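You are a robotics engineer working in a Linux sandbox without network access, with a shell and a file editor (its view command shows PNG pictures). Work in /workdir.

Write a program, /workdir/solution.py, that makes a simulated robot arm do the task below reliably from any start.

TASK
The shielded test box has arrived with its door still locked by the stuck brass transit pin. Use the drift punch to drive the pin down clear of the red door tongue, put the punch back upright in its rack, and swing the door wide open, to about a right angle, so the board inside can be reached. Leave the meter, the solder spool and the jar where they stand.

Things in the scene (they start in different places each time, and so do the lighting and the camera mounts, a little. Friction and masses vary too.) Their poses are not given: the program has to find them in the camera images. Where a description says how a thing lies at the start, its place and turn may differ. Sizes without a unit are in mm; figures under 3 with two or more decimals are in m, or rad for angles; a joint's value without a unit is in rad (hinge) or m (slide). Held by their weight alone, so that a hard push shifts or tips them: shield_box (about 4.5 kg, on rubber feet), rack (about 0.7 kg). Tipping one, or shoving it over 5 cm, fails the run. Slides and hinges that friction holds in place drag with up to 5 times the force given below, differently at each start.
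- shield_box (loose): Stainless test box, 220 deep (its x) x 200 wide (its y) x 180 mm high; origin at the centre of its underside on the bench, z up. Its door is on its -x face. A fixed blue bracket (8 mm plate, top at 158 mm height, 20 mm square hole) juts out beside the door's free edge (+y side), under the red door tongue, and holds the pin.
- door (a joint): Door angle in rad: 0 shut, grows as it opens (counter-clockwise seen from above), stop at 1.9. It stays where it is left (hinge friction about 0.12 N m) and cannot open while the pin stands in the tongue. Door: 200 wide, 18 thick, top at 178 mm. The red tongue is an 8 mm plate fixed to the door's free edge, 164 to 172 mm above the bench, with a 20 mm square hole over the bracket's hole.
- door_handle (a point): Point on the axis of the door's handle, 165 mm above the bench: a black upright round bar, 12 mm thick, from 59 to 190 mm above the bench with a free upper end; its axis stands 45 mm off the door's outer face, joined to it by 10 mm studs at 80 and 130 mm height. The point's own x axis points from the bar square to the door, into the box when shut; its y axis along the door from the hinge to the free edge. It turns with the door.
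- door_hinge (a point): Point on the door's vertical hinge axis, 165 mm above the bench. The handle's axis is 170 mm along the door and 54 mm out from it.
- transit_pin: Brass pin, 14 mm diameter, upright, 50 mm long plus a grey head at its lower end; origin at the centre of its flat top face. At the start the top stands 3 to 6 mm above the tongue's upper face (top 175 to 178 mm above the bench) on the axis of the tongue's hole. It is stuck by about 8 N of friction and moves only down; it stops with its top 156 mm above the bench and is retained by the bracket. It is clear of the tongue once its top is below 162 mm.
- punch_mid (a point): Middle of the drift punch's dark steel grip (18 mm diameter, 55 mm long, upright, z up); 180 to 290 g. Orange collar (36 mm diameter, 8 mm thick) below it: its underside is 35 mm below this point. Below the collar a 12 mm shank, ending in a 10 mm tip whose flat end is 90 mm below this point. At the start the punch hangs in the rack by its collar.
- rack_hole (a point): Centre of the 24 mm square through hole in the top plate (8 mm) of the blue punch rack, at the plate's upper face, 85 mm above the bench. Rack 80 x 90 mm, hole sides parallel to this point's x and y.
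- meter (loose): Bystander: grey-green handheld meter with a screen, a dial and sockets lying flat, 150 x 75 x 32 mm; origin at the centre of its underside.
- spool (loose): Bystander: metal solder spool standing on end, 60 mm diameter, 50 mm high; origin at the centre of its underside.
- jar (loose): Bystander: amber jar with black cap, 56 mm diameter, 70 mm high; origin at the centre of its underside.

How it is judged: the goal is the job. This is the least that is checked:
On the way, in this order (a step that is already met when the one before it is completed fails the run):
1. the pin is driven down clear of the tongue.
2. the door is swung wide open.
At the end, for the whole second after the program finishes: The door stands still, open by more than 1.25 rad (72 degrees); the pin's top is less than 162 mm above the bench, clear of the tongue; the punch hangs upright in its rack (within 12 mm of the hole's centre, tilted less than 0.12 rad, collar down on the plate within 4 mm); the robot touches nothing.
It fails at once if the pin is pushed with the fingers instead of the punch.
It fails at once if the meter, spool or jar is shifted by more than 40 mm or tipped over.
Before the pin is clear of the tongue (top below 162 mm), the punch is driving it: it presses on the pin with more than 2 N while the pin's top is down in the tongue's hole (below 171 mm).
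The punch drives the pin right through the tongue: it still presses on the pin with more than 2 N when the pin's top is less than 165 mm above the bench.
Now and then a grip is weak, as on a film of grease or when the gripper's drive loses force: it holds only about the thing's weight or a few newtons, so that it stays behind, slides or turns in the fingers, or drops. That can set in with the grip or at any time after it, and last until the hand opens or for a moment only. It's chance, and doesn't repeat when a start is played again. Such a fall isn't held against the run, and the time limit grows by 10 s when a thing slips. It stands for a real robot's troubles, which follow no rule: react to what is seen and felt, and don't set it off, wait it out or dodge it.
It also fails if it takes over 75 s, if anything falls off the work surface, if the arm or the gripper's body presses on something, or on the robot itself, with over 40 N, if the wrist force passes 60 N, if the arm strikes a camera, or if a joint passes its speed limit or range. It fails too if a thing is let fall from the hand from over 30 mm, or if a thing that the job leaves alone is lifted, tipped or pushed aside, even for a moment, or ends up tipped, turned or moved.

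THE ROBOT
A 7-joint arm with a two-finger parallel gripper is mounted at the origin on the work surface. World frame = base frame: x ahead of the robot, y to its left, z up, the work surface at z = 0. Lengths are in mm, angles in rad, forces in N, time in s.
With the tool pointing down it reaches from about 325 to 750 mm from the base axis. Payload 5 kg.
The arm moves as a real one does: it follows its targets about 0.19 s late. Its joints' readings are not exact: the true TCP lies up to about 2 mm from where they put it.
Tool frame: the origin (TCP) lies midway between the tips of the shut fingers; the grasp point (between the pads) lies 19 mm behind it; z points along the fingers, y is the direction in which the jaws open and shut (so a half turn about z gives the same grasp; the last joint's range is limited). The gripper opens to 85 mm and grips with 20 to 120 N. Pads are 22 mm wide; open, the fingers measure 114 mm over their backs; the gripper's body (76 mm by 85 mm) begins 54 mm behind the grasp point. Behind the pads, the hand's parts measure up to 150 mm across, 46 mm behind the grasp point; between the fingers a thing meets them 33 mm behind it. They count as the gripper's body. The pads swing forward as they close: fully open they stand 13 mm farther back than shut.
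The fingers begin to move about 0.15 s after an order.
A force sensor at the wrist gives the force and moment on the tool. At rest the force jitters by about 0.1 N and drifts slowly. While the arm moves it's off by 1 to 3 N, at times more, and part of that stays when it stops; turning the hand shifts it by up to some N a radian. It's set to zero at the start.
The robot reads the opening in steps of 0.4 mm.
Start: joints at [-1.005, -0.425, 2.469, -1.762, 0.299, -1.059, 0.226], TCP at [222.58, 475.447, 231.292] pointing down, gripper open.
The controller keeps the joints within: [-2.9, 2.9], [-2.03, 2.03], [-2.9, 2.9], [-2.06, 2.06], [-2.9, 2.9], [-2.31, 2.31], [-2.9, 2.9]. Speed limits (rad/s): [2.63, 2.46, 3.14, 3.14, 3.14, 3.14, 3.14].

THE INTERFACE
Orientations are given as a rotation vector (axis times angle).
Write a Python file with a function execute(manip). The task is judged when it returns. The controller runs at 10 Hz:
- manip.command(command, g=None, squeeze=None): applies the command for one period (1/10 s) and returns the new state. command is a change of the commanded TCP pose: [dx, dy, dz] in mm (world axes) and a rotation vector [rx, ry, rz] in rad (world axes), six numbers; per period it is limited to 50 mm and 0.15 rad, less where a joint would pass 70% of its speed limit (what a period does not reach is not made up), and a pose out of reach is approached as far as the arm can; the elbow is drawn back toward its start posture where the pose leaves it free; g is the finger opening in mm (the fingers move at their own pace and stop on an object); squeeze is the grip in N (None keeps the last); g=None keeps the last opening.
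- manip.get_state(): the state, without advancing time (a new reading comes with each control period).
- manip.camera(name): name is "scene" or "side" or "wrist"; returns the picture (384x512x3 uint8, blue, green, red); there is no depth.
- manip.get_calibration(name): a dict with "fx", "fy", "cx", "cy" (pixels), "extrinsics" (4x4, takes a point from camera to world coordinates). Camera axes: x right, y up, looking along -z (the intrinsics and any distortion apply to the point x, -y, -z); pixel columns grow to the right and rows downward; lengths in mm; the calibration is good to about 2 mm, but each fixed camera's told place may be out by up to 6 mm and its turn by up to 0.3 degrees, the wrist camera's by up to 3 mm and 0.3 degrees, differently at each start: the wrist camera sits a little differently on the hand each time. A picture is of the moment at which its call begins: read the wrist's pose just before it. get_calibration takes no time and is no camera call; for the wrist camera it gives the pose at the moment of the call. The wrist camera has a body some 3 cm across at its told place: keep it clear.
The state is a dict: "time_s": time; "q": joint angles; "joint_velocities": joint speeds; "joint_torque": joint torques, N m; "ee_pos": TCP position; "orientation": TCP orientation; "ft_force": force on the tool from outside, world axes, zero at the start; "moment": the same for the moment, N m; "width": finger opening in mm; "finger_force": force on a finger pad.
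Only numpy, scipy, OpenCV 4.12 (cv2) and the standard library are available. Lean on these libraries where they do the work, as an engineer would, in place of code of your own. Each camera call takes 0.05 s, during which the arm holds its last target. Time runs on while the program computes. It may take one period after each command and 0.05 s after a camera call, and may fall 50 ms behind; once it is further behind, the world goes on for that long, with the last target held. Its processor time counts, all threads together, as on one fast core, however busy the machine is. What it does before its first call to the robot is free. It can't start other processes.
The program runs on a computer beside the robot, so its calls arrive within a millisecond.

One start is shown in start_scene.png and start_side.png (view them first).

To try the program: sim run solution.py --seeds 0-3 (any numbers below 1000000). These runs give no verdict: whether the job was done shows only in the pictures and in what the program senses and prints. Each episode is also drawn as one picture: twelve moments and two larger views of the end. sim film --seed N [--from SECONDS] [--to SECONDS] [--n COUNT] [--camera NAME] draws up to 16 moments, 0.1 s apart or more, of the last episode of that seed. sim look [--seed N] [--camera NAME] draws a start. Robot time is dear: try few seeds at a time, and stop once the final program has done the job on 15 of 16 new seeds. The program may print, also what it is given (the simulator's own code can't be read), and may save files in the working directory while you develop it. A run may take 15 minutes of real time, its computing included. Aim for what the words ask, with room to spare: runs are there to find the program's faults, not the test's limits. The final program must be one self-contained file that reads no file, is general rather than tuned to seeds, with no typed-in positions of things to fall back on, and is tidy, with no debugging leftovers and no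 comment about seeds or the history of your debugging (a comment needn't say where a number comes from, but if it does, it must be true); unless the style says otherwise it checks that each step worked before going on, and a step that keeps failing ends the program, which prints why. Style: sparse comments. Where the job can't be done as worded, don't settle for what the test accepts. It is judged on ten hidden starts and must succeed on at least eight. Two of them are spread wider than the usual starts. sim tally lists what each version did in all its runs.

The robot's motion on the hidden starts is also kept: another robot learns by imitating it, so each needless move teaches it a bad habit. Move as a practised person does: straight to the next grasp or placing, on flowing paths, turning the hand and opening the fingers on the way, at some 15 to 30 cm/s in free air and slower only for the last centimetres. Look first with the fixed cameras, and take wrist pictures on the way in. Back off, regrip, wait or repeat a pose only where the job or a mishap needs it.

View /workdir/start_scene.png

View /workdir/start_side.png

```bash
cd /workdir; ls -la; sim --help; sim run --help; sim look --help; sim film --help; nproc; python -V
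```

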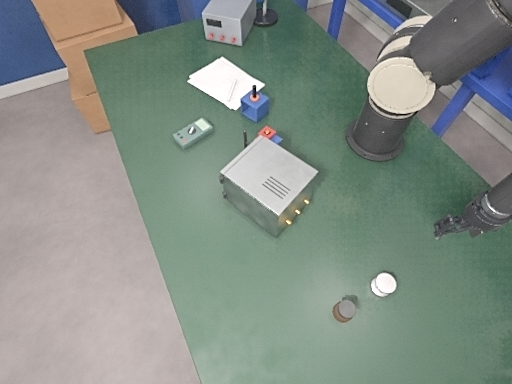

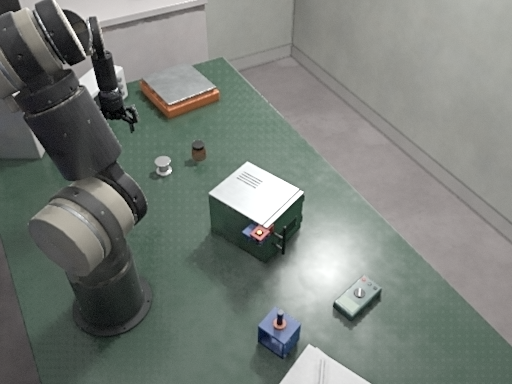

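```text
total 516
drwxr-xr-x  3 agent agent   4096 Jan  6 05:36 .
drwxr-xr-x 23 root  root    4096 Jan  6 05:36 ..
drwxr-xr-x  2 agent agent   4096 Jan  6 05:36 pics
-rw-r--r--  1 agent agent 256186 Jan  1  1970 start_scene.png
-rw-r--r--  1 agent agent 257813 Jan  1  1970 start_side.png
usage: sim [-h] {run,look,film,tally} ...

positional arguments:
  {run,look,film,tally}

options:
  -h, --help            show this help message and exit
usage: sim run [-h] [--seeds SEEDS] [--film] program

positional arguments:
  program

options:
  -h, --help     show this help message and exit
  --seeds SEEDS
  --film
usage: sim look [-h] [--seed SEED] [--camera CAMERA]

options:
  -h, --help       show this help message and exit
  --seed SEED
  --camera CAMERA
usage: sim film [-h] [--seed SEED] [--from START] [--to STOP] [--n N]
                [--camera CAMERA]

options:
  -h, --help       show this help message and exit
  --seed SEED
  --from START
  --to STOP
  --n N
  --camera CAMERA
4
Python 3.13.15
```

```bash
cd /workdir; ls pics; for s in 0 1 2; do sim look --seed $s; done; sim look --seed 0 --camera wrist; ls pics; sim tally
```

```text
picture: /workdir/pics/look_1.png
picture: /workdir/pics/look_2.png
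picture: /workdir/pics/look_3.png
picture: /workdir/pics/look_4.png
look_1.png
look_2.png
look_3.png
look_4.png
no runs yet
```

View /workdir/pics/look_1.png

View /workdir/pics/look_2.png

View /workdir/pics/look_4.png

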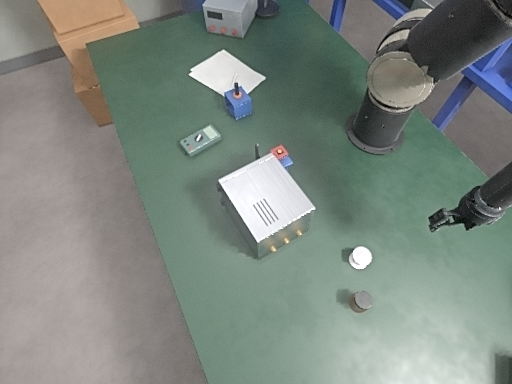

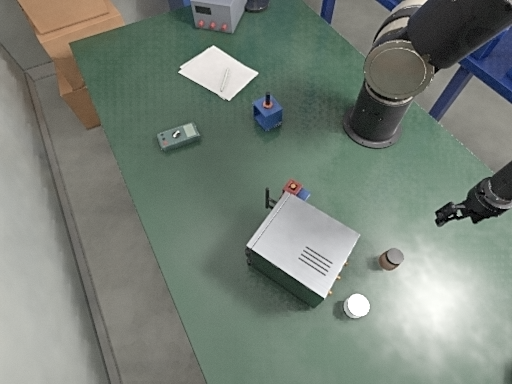

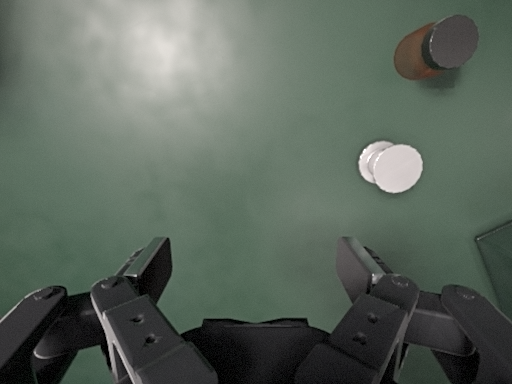

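```bash
cd /workdir; mkdir -p d; cat > probe0.py <<'E'
import numpy as np, pickle, os, glob
def execute(m):
    n=len(glob.glob('/workdir/d/s_*.pkl'))
    d={c:(m.camera(c),m.get_calibration(c)) for c in('scene','side','wrist')}
    d['st']=m.get_state()
    import hashlib
    h=hashlib.md5(d['scene'][0].tobytes()).hexdigest()[:6]
    pickle.dump(d,open(f'd/s_{h}.pkl','wb'))
    print('H',h)
    if n==0:
        np.set_printoptions(suppress=True,precision=3)
        print(d['st']); [print(c,d[c][1]) for c in('scene','side','wrist')]
E
time sim run probe0.py --seeds 0-15; ls d pics
```

```text
seed 0: ran (1.45 s)
  peaks (forces smoothed over 0.04 s; joint_speed as a share of its limit): {'wrist_N': 0.05, 'joint_speed': 0.0}
  printed:
    H 1b6acf
    {'time_s': 0.15, 'q': array([-1.005, -0.425,  2.47 , -1.763,  0.299, -1.059,  0.226]), 'joint_velocities': array([-0.001, -0.   ,  0.   , -0.   ,  0.   , -0.   ,  0.   ]), 'joint_torque': array([ -0.038,  55.013, -11.384,  23.385,  -1.892,   0.011,   0.013]), 'ee_pos': array([222.547, 475.194, 231.039]), 'orientation': array([ 2.65 ,  1.686, -0.001]), 'ft_force': array([-0.017,  0.081, -0.043]), 'moment': array([-0.003, -0.009,  0.004]), 'finger_force': 0.0, 'width': 85.43999999999998}
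    scene {'fx': 301.658043585843, 'fy': 301.658043585843, 'cx': 264.7364399245567, 'cy': 186.2015443070067, 'extrinsics': array([[ -0.884,  -0.403,   0.235, 781.902],
           [  0.467,  -0.772,   0.431, 507.783],
           [  0.007,   0.491,   0.871, 984.028],
           [  0.   ,   0.   ,   0.   ,   1.   ]])}
    side {'fx': 515.1391998079708, 'fy': 515.1391998079708, 'cx': 261.1556545683169, 'cy': 189.8482507014803, 'extrinsics': array([[   0.865,    0.35 ,   -0.361,  -51.161],
           [  -0.503,    0.61 ,   -0.613, -979.446],
           [   0.005,    0.711,    0.703, 1321.332],
           [   0.   ,    0.   ,    0.   ,    1.   ]])}
    wrist {'fx': 274.0482294543281, 'fy': 274.0482294543281, 'cx': 253.11546670203091, 'cy': 191.0482969119118, 'extrinsics': array([[  0.906,   0.41 ,   0.11 , 250.766],
           [ -0.424,   0.873,   0.239, 535.508],
           [  0.001,  -0.263,   0.965, 372.753],
           [  0.   ,   0.   ,   0.   ,   1.   ]])}
seed 1: ran (1.45 s)
  peaks (forces smoothed over 0.04 s; joint_speed as a share of its limit): {'wrist_N': 0.05, 'joint_speed': 0.0}
  printed:
    H 098021
    {'time_s': 0.15, 'q': array([-1.005, -0.425,  2.47 , -1.763,  0.299, -1.059,  0.226]), 'joint_velocities': array([-0.   , -0.   ,  0.   ,  0.001, -0.   ,  0.001,  0.   ]), 'joint_torque': array([ -0.021,  55.033, -11.388,  23.419,  -1.899,  -0.014,  -0.004]), 'ee_pos': array([222.546, 475.192, 231.038]), 'orientation': array([ 2.65 ,  1.686, -0.001]), 'ft_force': array([ 0.076, -0.008,  0.021]), 'moment': array([-0.004,  0.003, -0.004]), 'finger_force': 0.0, 'width': 85.43999999999998}
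    scene {'fx': 301.658043585843, 'fy': 301.658043585843, 'cx': 264.7364399245567, 'cy': 186.2015443070067, 'extrinsics': array([[ -0.866,  -0.435,   0.245, 785.104],
           [  0.499,  -0.758,   0.419, 484.113],
           [  0.004,   0.485,   0.874, 947.212],
           [  0.   ,   0.   ,   0.   ,   1.   ]])}
    side {'fx': 515.1391998079708, 'fy': 515.1391998079708, 'cx': 261.1556545683169, 'cy': 189.8482507014803, 'extrinsics': array([[   0.851,    0.384,   -0.358,  -51.952],
           [  -0.525,    0.597,   -0.607, -964.779],
           [  -0.019,    0.704,    0.71 , 1336.826],
           [   0.   ,    0.   ,    0.   ,    1.   ]])}
    wrist {'fx': 274.0482294543281, 'fy': 274.0482294543281, 'cx': 253.11546670203091, 'cy': 191.0482969119118, 'extrinsics': array([[  0.906,   0.41 ,   0.11 , 250.764],
           [ -0.424,   0.873,   0.239, 535.509],
           [  0.001,  -0.263,   0.965, 372.755],
           [  0.   ,   0.   ,   0.   ,   1.   ]])}
seed 2: ran (1.45 s)
  peaks (forces smoothed over 0.04 s; joint_speed as a share of its limit): {'wrist_N': 0.05, 'joint_speed': 0.0}
  printed:
    H d8d0be
    {'time_s': 0.15, 'q': array([-1.005, -0.425,  2.47 , -1.763,  0.299, -1.059,  0.226]), 'joint_velocities': array([-0.,  0.,  0.,  0.,  0., -0.,  0.]), 'joint_torque': array([ -0.024,  55.016, -11.4  ,  23.4  ,  -1.893,  -0.014,   0.019]), 'ee_pos': array([222.546, 475.193, 231.038]), 'orientation': array([ 2.65 ,  1.686, -0.001]), 'ft_force': array([-0.057,  0.013,  0.053]), 'moment': array([0.003, 0.004, 0.002]), 'finger_force': 0.0, 'width': 85.43999999999998}
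    scene {'fx': 301.658043585843, 'fy': 301.658043585843, 'cx': 264.7364399245567, 'cy': 186.2015443070067, 'extrinsics': array([[ -0.874,  -0.423,   0.238, 800.612],
           [  0.485,  -0.749,   0.451, 515.327],
           [ -0.012,   0.51 ,   0.86 , 968.876],
           [  0.   ,   0.   ,   0.   ,   1.   ]])}
    side {'fx': 515.1391998079708, 'fy': 515.1391998079708, 'cx': 261.1556545683169, 'cy': 189.8482507014803, 'extrinsics': array([[   0.853,    0.368,   -0.369,  -54.898],
           [  -0.521,    0.614,   -0.593, -961.704],
           [   0.009,    0.698,    0.716, 1359.027],
           [   0.   ,    0.   ,    0.   ,    1.   ]])}
    wrist {'fx': 274.0482294543281, 'fy': 274.0482294543281, 'cx': 253.11546670203091, 'cy': 191.0482969119118, 'extrinsics': array([[  0.906,   0.41 ,   0.11 , 250.76 ],
           [ -0.424,   0.873,   0.239, 535.507],
           [  0.001,  -0.263,   0.965, 372.758],
           [  0.   ,   0.   ,   0.   ,   1.   ]])}
seed 3: ran (1.45 s)
  peaks (forces smoothed over 0.04 s; joint_speed as a share of its limit): {'wrist_N': 0.05, 'joint_speed': 0.0}
  printed:
    H 3a34ed
    {'time_s': 0.15, 'q': array([-1.005, -0.425,  2.47 , -1.763,  0.299, -1.059,  0.226]), 'joint_velocities': array([-0.   , -0.   ,  0.001,  0.001, -0.   , -0.   ,  0.   ]), 'joint_torque': array([ -0.028,  54.997, -11.407,  23.39 ,  -1.881,   0.003,   0.015]), 'ee_pos': array([222.543, 475.194, 231.038]), 'orientation': array([ 2.65 ,  1.686, -0.001]), 'ft_force': array([ 0.029, -0.046, -0.075]), 'moment': array([-0.006,  0.003,  0.001]), 'finger_force': 0.0, 'width': 85.43999999999998}
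    scene {'fx': 301.658043585843, 'fy': 301.658043585843, 'cx': 264.7364399245567, 'cy': 186.2015443070067, 'extrinsics': array([[ -0.874,  -0.424,   0.238, 800.434],
           [  0.486,  -0.757,   0.437, 498.5  ],
           [ -0.005,   0.498,   0.867, 971.072],
           [  0.   ,   0.   ,   0.   ,   1.   ]])}
    side {'fx': 515.1391998079708, 'fy': 515.1391998079708, 'cx': 261.1556545683169, 'cy': 189.8482507014803, 'extrinsics': array([[   0.856,    0.359,   -0.372,  -71.614],
           [  -0.517,    0.609,   -0.602, -955.592],
           [   0.01 ,    0.707,    0.707, 1322.027],
           [   0.   ,    0.   ,    0.   ,    1.   ]])}
    wrist {'fx': 274.0482294543281, 'fy': 274.0482294543281, 'cx': 253.11546670203091, 'cy': 191.0482969119118, 'extrinsics': array([[  0.906,   0.41 ,   0.11 , 250.764],
           [ -0.424,   0.873,   0.239, 535.508],
           [  0.001,  -0.263,   0.965, 372.754],
           [  0.   ,   0.   ,   0.   ,   1.   ]])}
seed 4: ran (1.45 s)
  peaks (forces smoothed over 0.04 s; joint_speed as a share of its limit): {'wrist_N': 0.05, 'joint_speed': 0.0}
  printed:
    H 1bb549
seed 5: ran (1.45 s)
  peaks (forces smoothed over 0.04 s; joint_speed as a share of its limit): {'wrist_N': 0.05, 'joint_speed': 0.0}
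  printed:
    H 14add3
seed 6: ran (1.45 s)
  peaks (forces smoothed over 0.04 s; joint_speed as a share of its limit): {'wrist_N': 0.05, 'joint_speed': 0.0}
  printed:
    H dc0404
seed 7: ran (1.45 s)
  peaks (forces smoothed over 0.04 s; joint_speed as a share of its limit): {'wrist_N': 0.05, 'joint_speed': 0.0}
  printed:
    H 62b428
seed 8: ran (1.45 s)
  peaks (forces smoothed over 0.04 s; joint_speed as a share of its limit): {'wrist_N': 0.05, 'joint_speed': 0.0}
  printed:
    H 0cdd77
seed 9: ran (1.45 s)
  peaks (forces smoothed over 0.04 s; joint_speed as a share of its limit): {'wrist_N': 0.05, 'joint_speed': 0.0}
  printed:
    H 9a34ed
seed 10: ran (1.45 s)
  peaks (forces smoothed over 0.04 s; joint_speed as a share of its limit): {'wrist_N': 0.05, 'joint_speed': 0.0}
  printed:
    H 24cf1a
seed 11: ran (1.45 s)
  peaks (forces smoothed over 0.04 s; joint_speed as a share of its limit): {'wrist_N': 0.05, 'joint_speed': 0.0}
  printed:
    H f7a26a
seed 12: ran (1.45 s)
  peaks (forces smoothed over 0.04 s; joint_speed as a share of its limit): {'wrist_N': 0.05, 'joint_speed': 0.0}
  printed:
    H 43587b
seed 13: ran (1.45 s)
  peaks (forces smoothed over 0.04 s; joint_speed as a share of its limit): {'wrist_N': 0.05, 'joint_speed': 0.0}
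  printed:
    H c41e33
seed 14: ran (1.45 s)
  peaks (forces smoothed over 0.04 s; joint_speed as a share of its limit): {'wrist_N': 0.05, 'joint_speed': 0.0}
  printed:
    H ad2d78
seed 15: ran (1.45 s)
  peaks (forces smoothed over 0.04 s; joint_speed as a share of its limit): {'wrist_N': 0.05, 'joint_speed': 0.0}
  printed:
    H 1d2c60
16 run
d:
s_098021.pkl
s_0cdd77.pkl
s_14add3.pkl
s_1b6acf.pkl
s_1bb549.pkl
s_1d2c60.pkl
s_24cf1a.pkl
s_3a34ed.pkl
s_43587b.pkl
s_62b428.pkl
s_9a34ed.pkl
s_ad2d78.pkl
s_c41e33.pkl
s_d8d0be.pkl
s_dc0404.pkl
s_f7a26a.pkl

pics:
look_1.png
look_2.png
look_3.png
look_4.png

real	0m9.211s
user	0m0.021s
sys	0m0.005s
```

```bash
cd /workdir; i=0; for h in 1b6acf 098021 d8d0be 3a34ed 1bb549 14add3 dc0404 62b428 0cdd77 9a34ed 24cf1a f7a26a 43587b c41e33 ad2d78 1d2c60; do mv d/s_$h.pkl d/start_$i.pkl; i=$((i+1)); done
cat > v.py <<'E'
import pickle,cv2,numpy as np
D=[pickle.load(open(f'd/start_{i}.pkl','rb')) for i in range(16)]
for c in('scene','side'):
    cv2.imwrite(f'pics/all_{c}.png',np.vstack([np.hstack([D[r*4+k][c][0] for k in range(4)]) for r in range(4)]))
E
python v.py
```

View /workdir/pics/all_scene.png

View /workdir/pics/all_side.png

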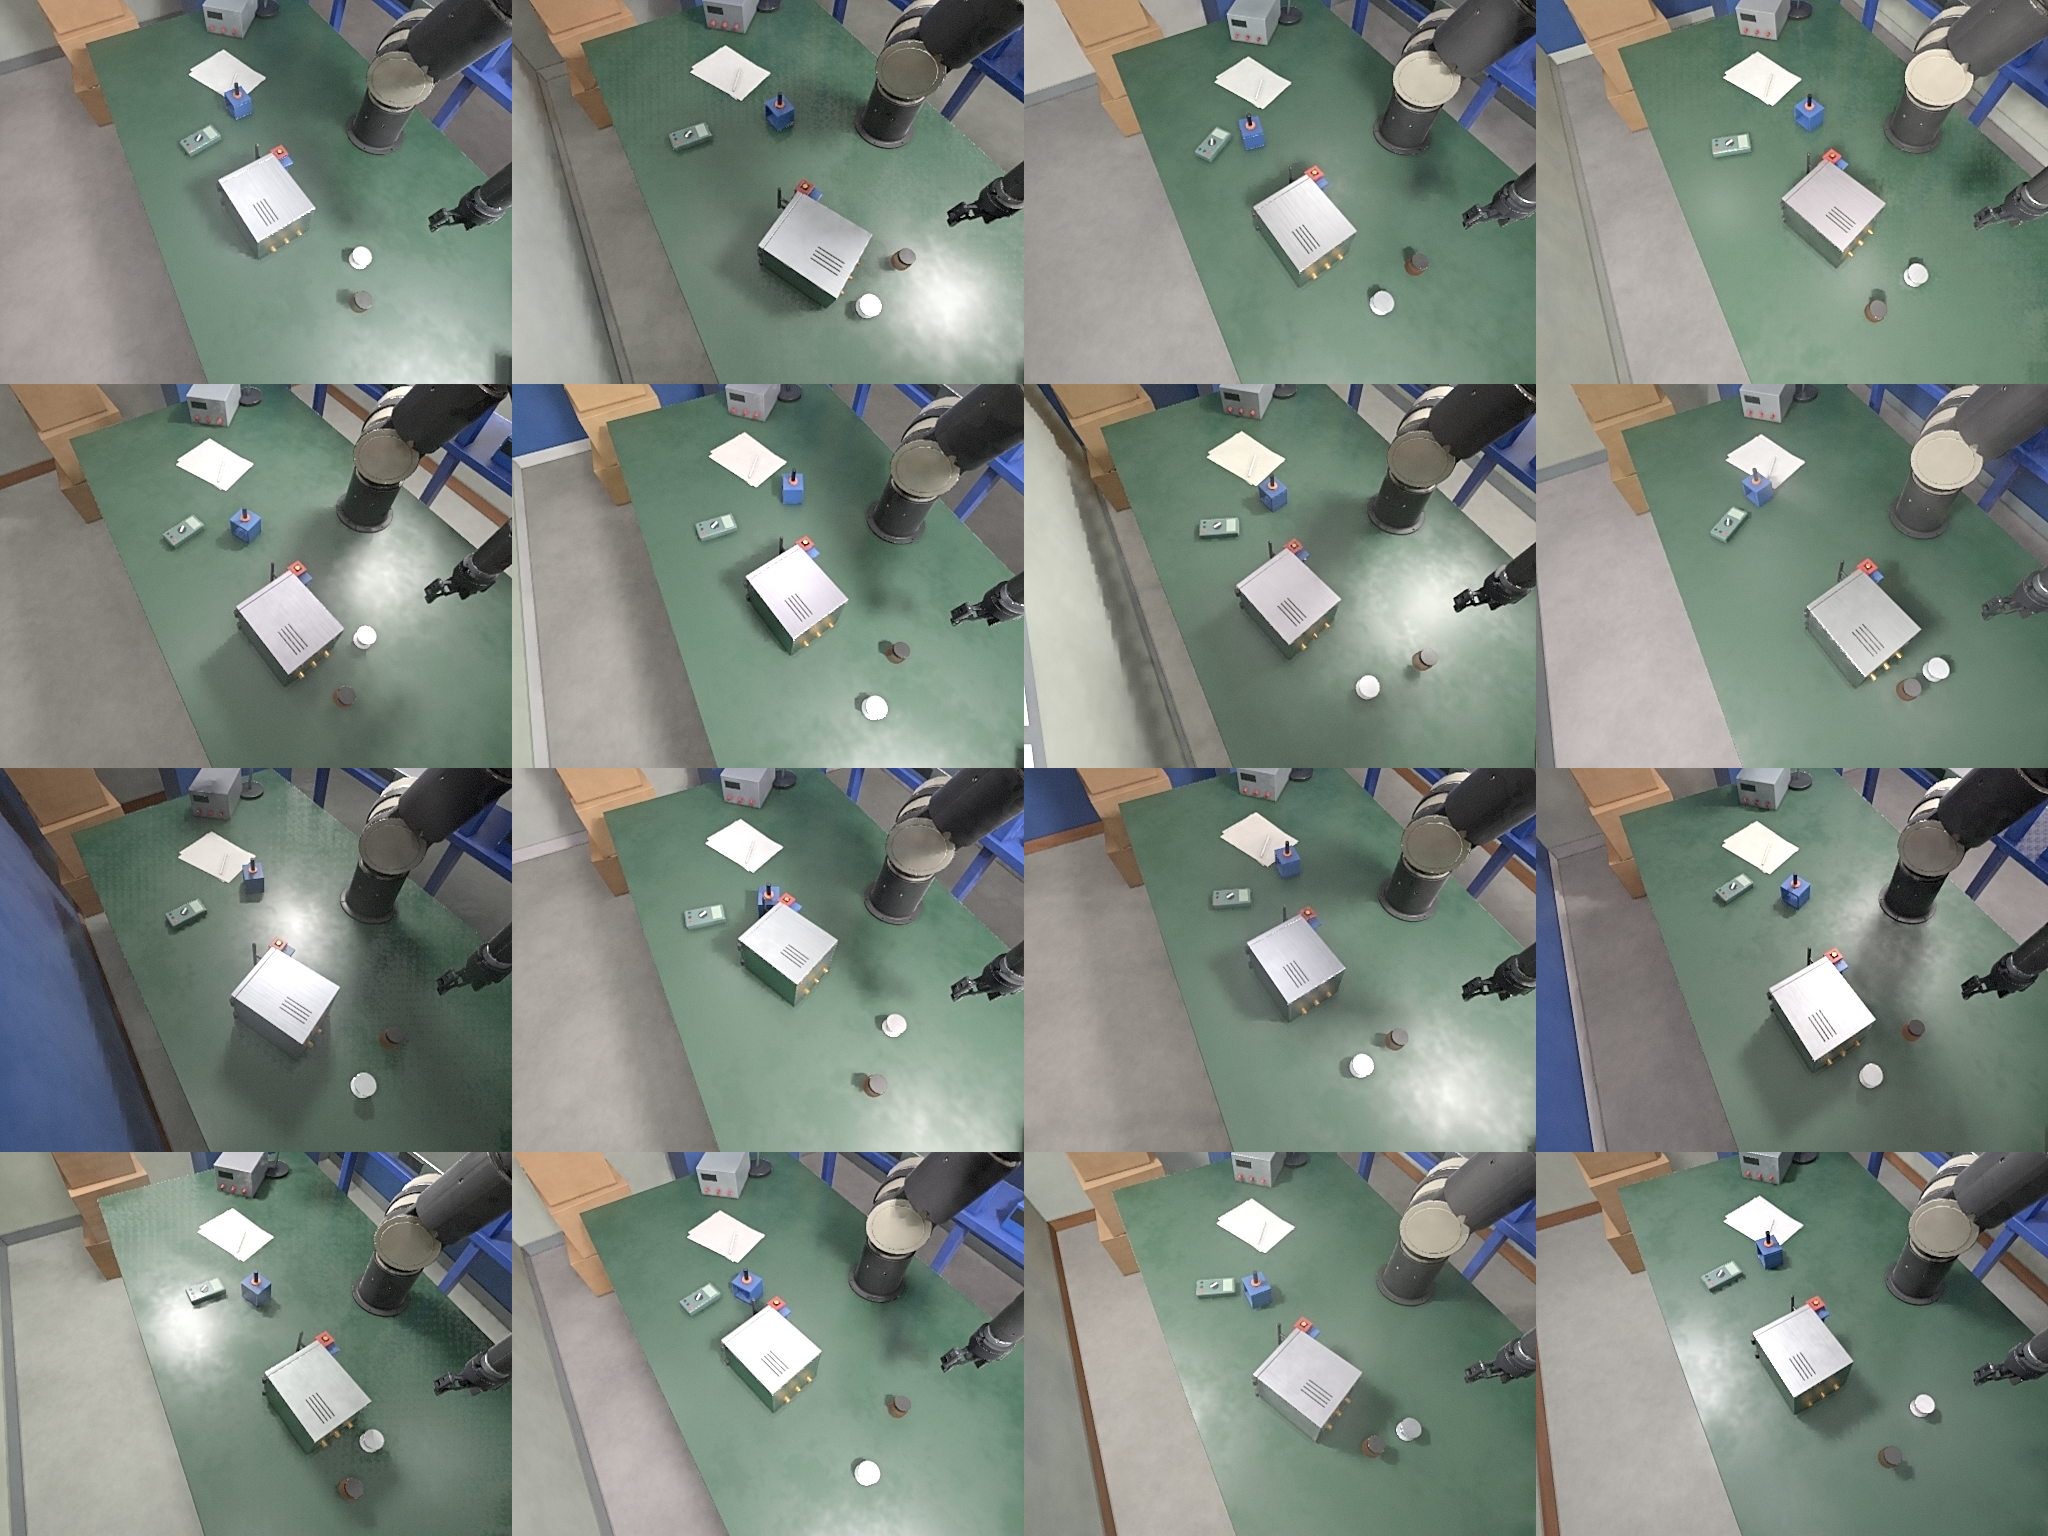

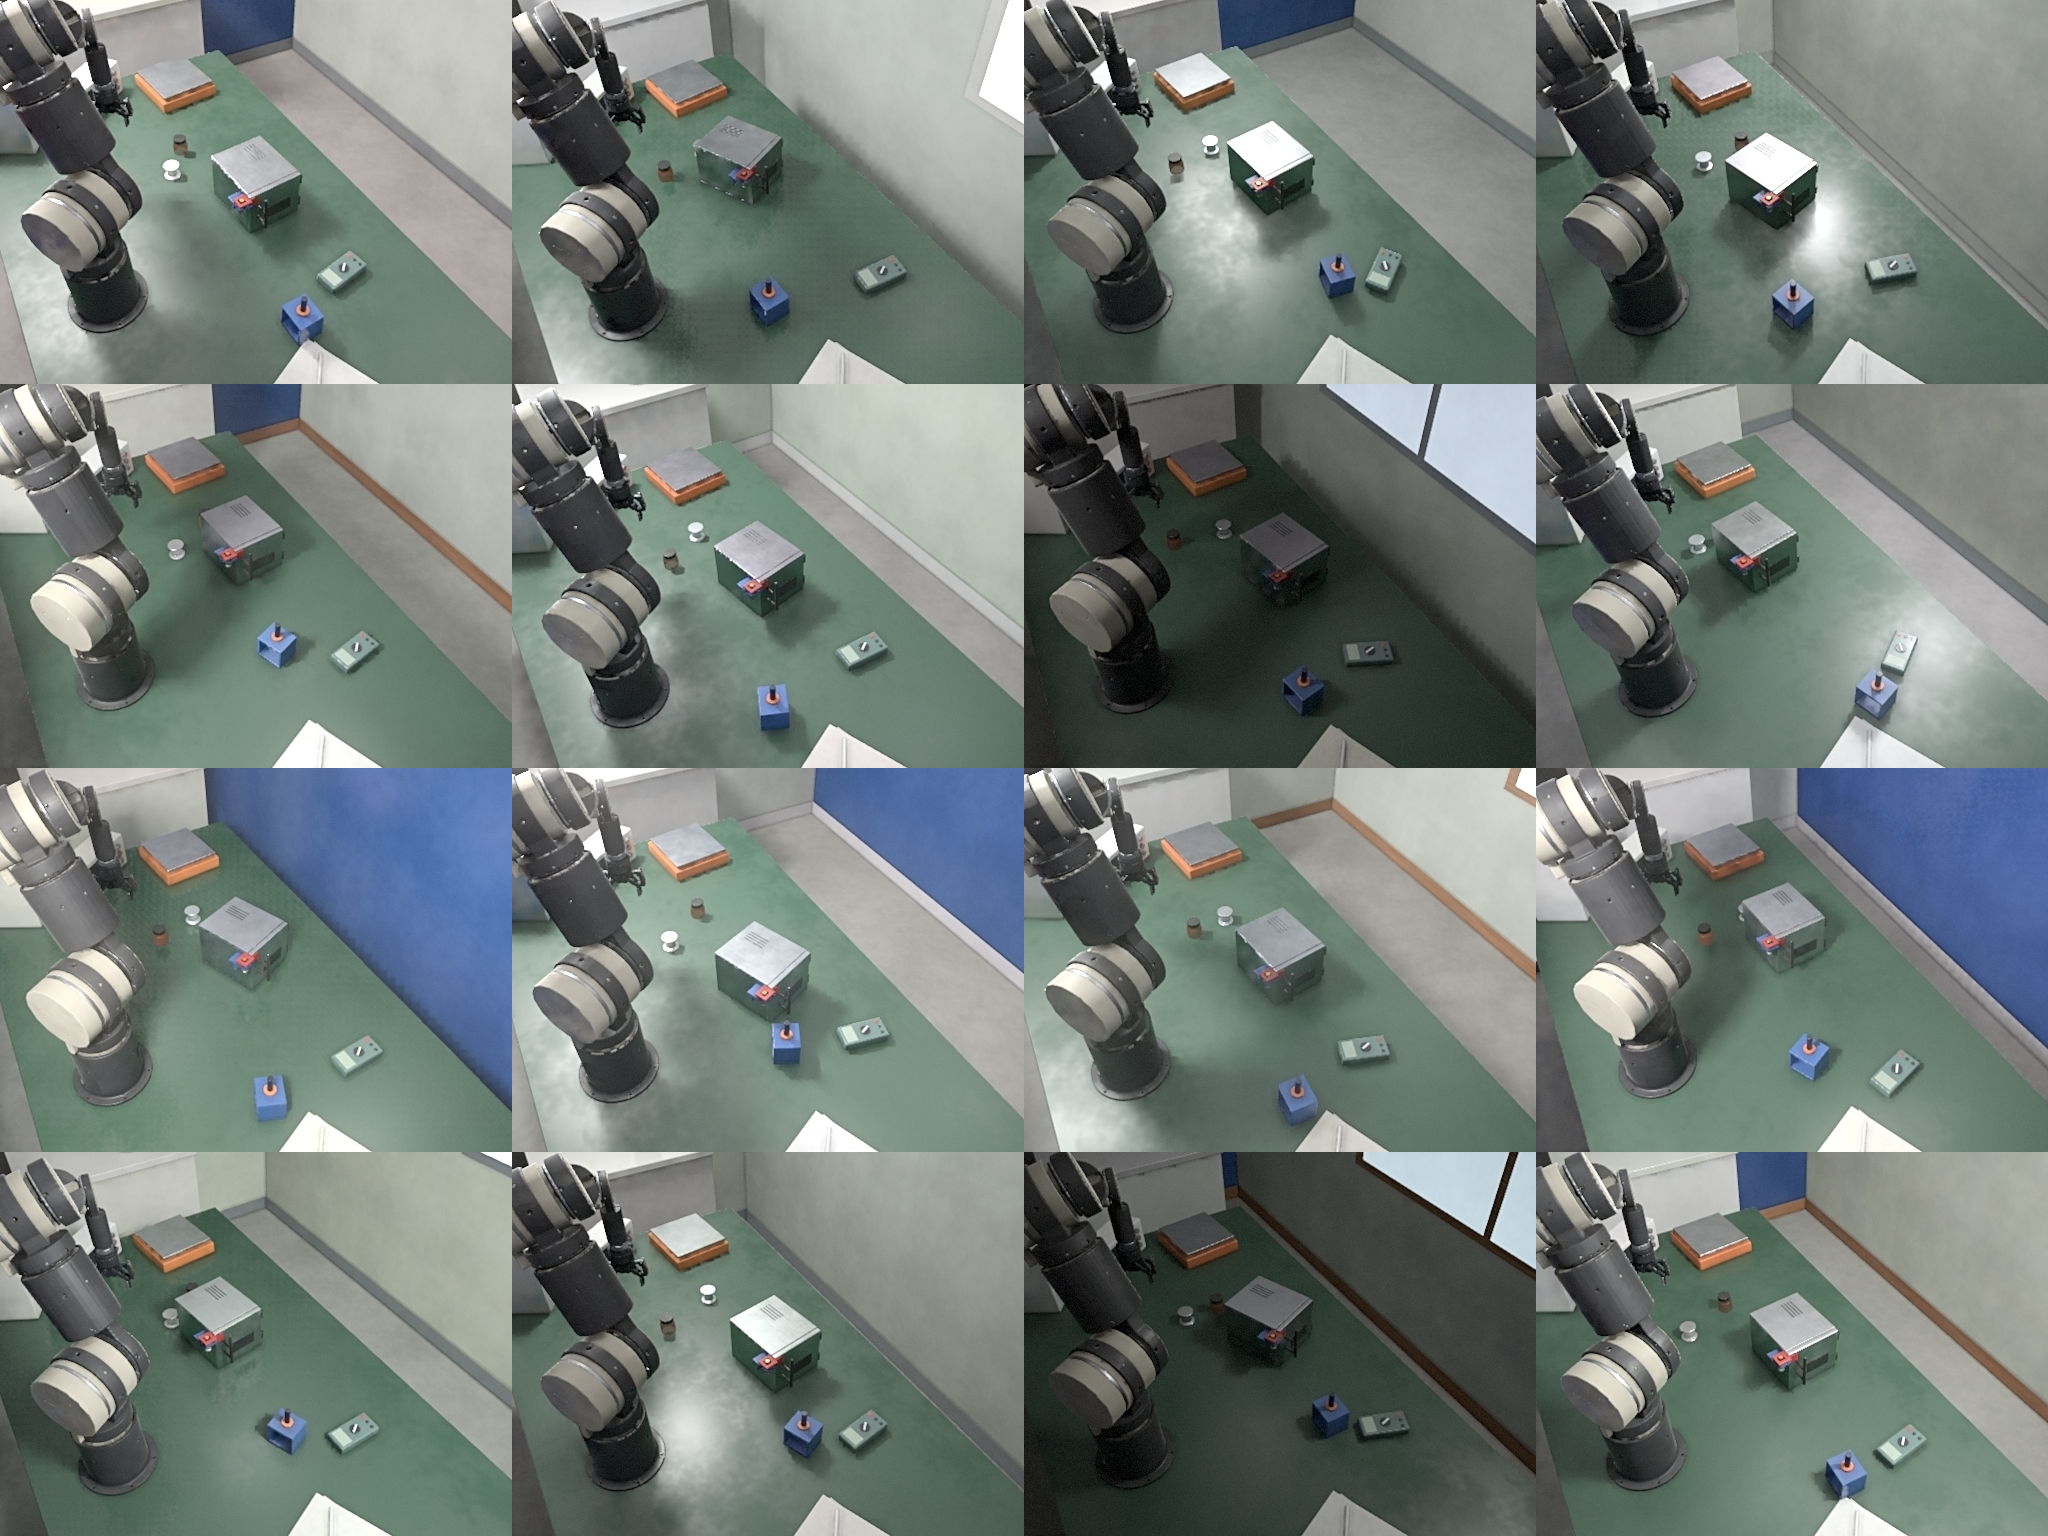

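```bash
cd /workdir; cat > lib.py <<'E'
import pickle,cv2,numpy as np
np.set_printoptions(suppress=True,precision=2,linewidth=160)
def proj(cal,P):
    T=cal['extrinsics']; p=(np.asarray(P,float)-T[:3,3])@T[:3,:3]
    return np.stack([cal['cx']+cal['fx']*p[...,0]/-p[...,2],cal['cy']+cal['fy']*p[...,1]/p[...,2]],-1)
def back(cal,uv,z):
    T=cal['extrinsics'];d=T[:3,:3]@np.array([(uv[0]-cal['cx'])/cal['fx'],-(uv[1]-cal['cy'])/cal['fy'],-1]);return T[:3,3]+d*(z-T[2,3])/d[2]
def ortho(img,cal,c,z,half,res):
    g=np.arange(-half,half+1e-6,res);X,Y=np.meshgrid(c[0]+g,c[1]-g)
    uv=proj(cal,np.dstack([X,Y,np.full_like(X,z)])).astype(np.float32)
    return cv2.remap(img,uv[...,0],uv[...,1],cv2.INTER_CUBIC)
def grid(L,n):
    L=list(L)
    while len(L)%n:L.append(np.zeros_like(L[0]))
    return np.vstack([np.hstack(L[i:i+n]) for i in range(0,len(L),n)])
D=[pickle.load(open(f'd/start_{i}.pkl','rb')) for i in range(16)]
E
cat > v.py <<'E'
from lib import *
print(D[0]['scene'][1].keys())
cv2.imwrite('pics/a.png',grid([ortho(*D[i][c],(480,40),176,260,1.) for i in(0,1,6,7,9,14) for c in('scene','side')],4))
cv2.imwrite('pics/b.png',grid([ortho(*D[i][c],(420,-300),93,180,.75) for i in(0,1,6,7,9,14) for c in('scene','side')],4))
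E
python v.py
```

View /workdir/pics/a.png

View /workdir/pics/b.png

```text
dict_keys(['fx', 'fy', 'cx', 'cy', 'extrinsics'])
```

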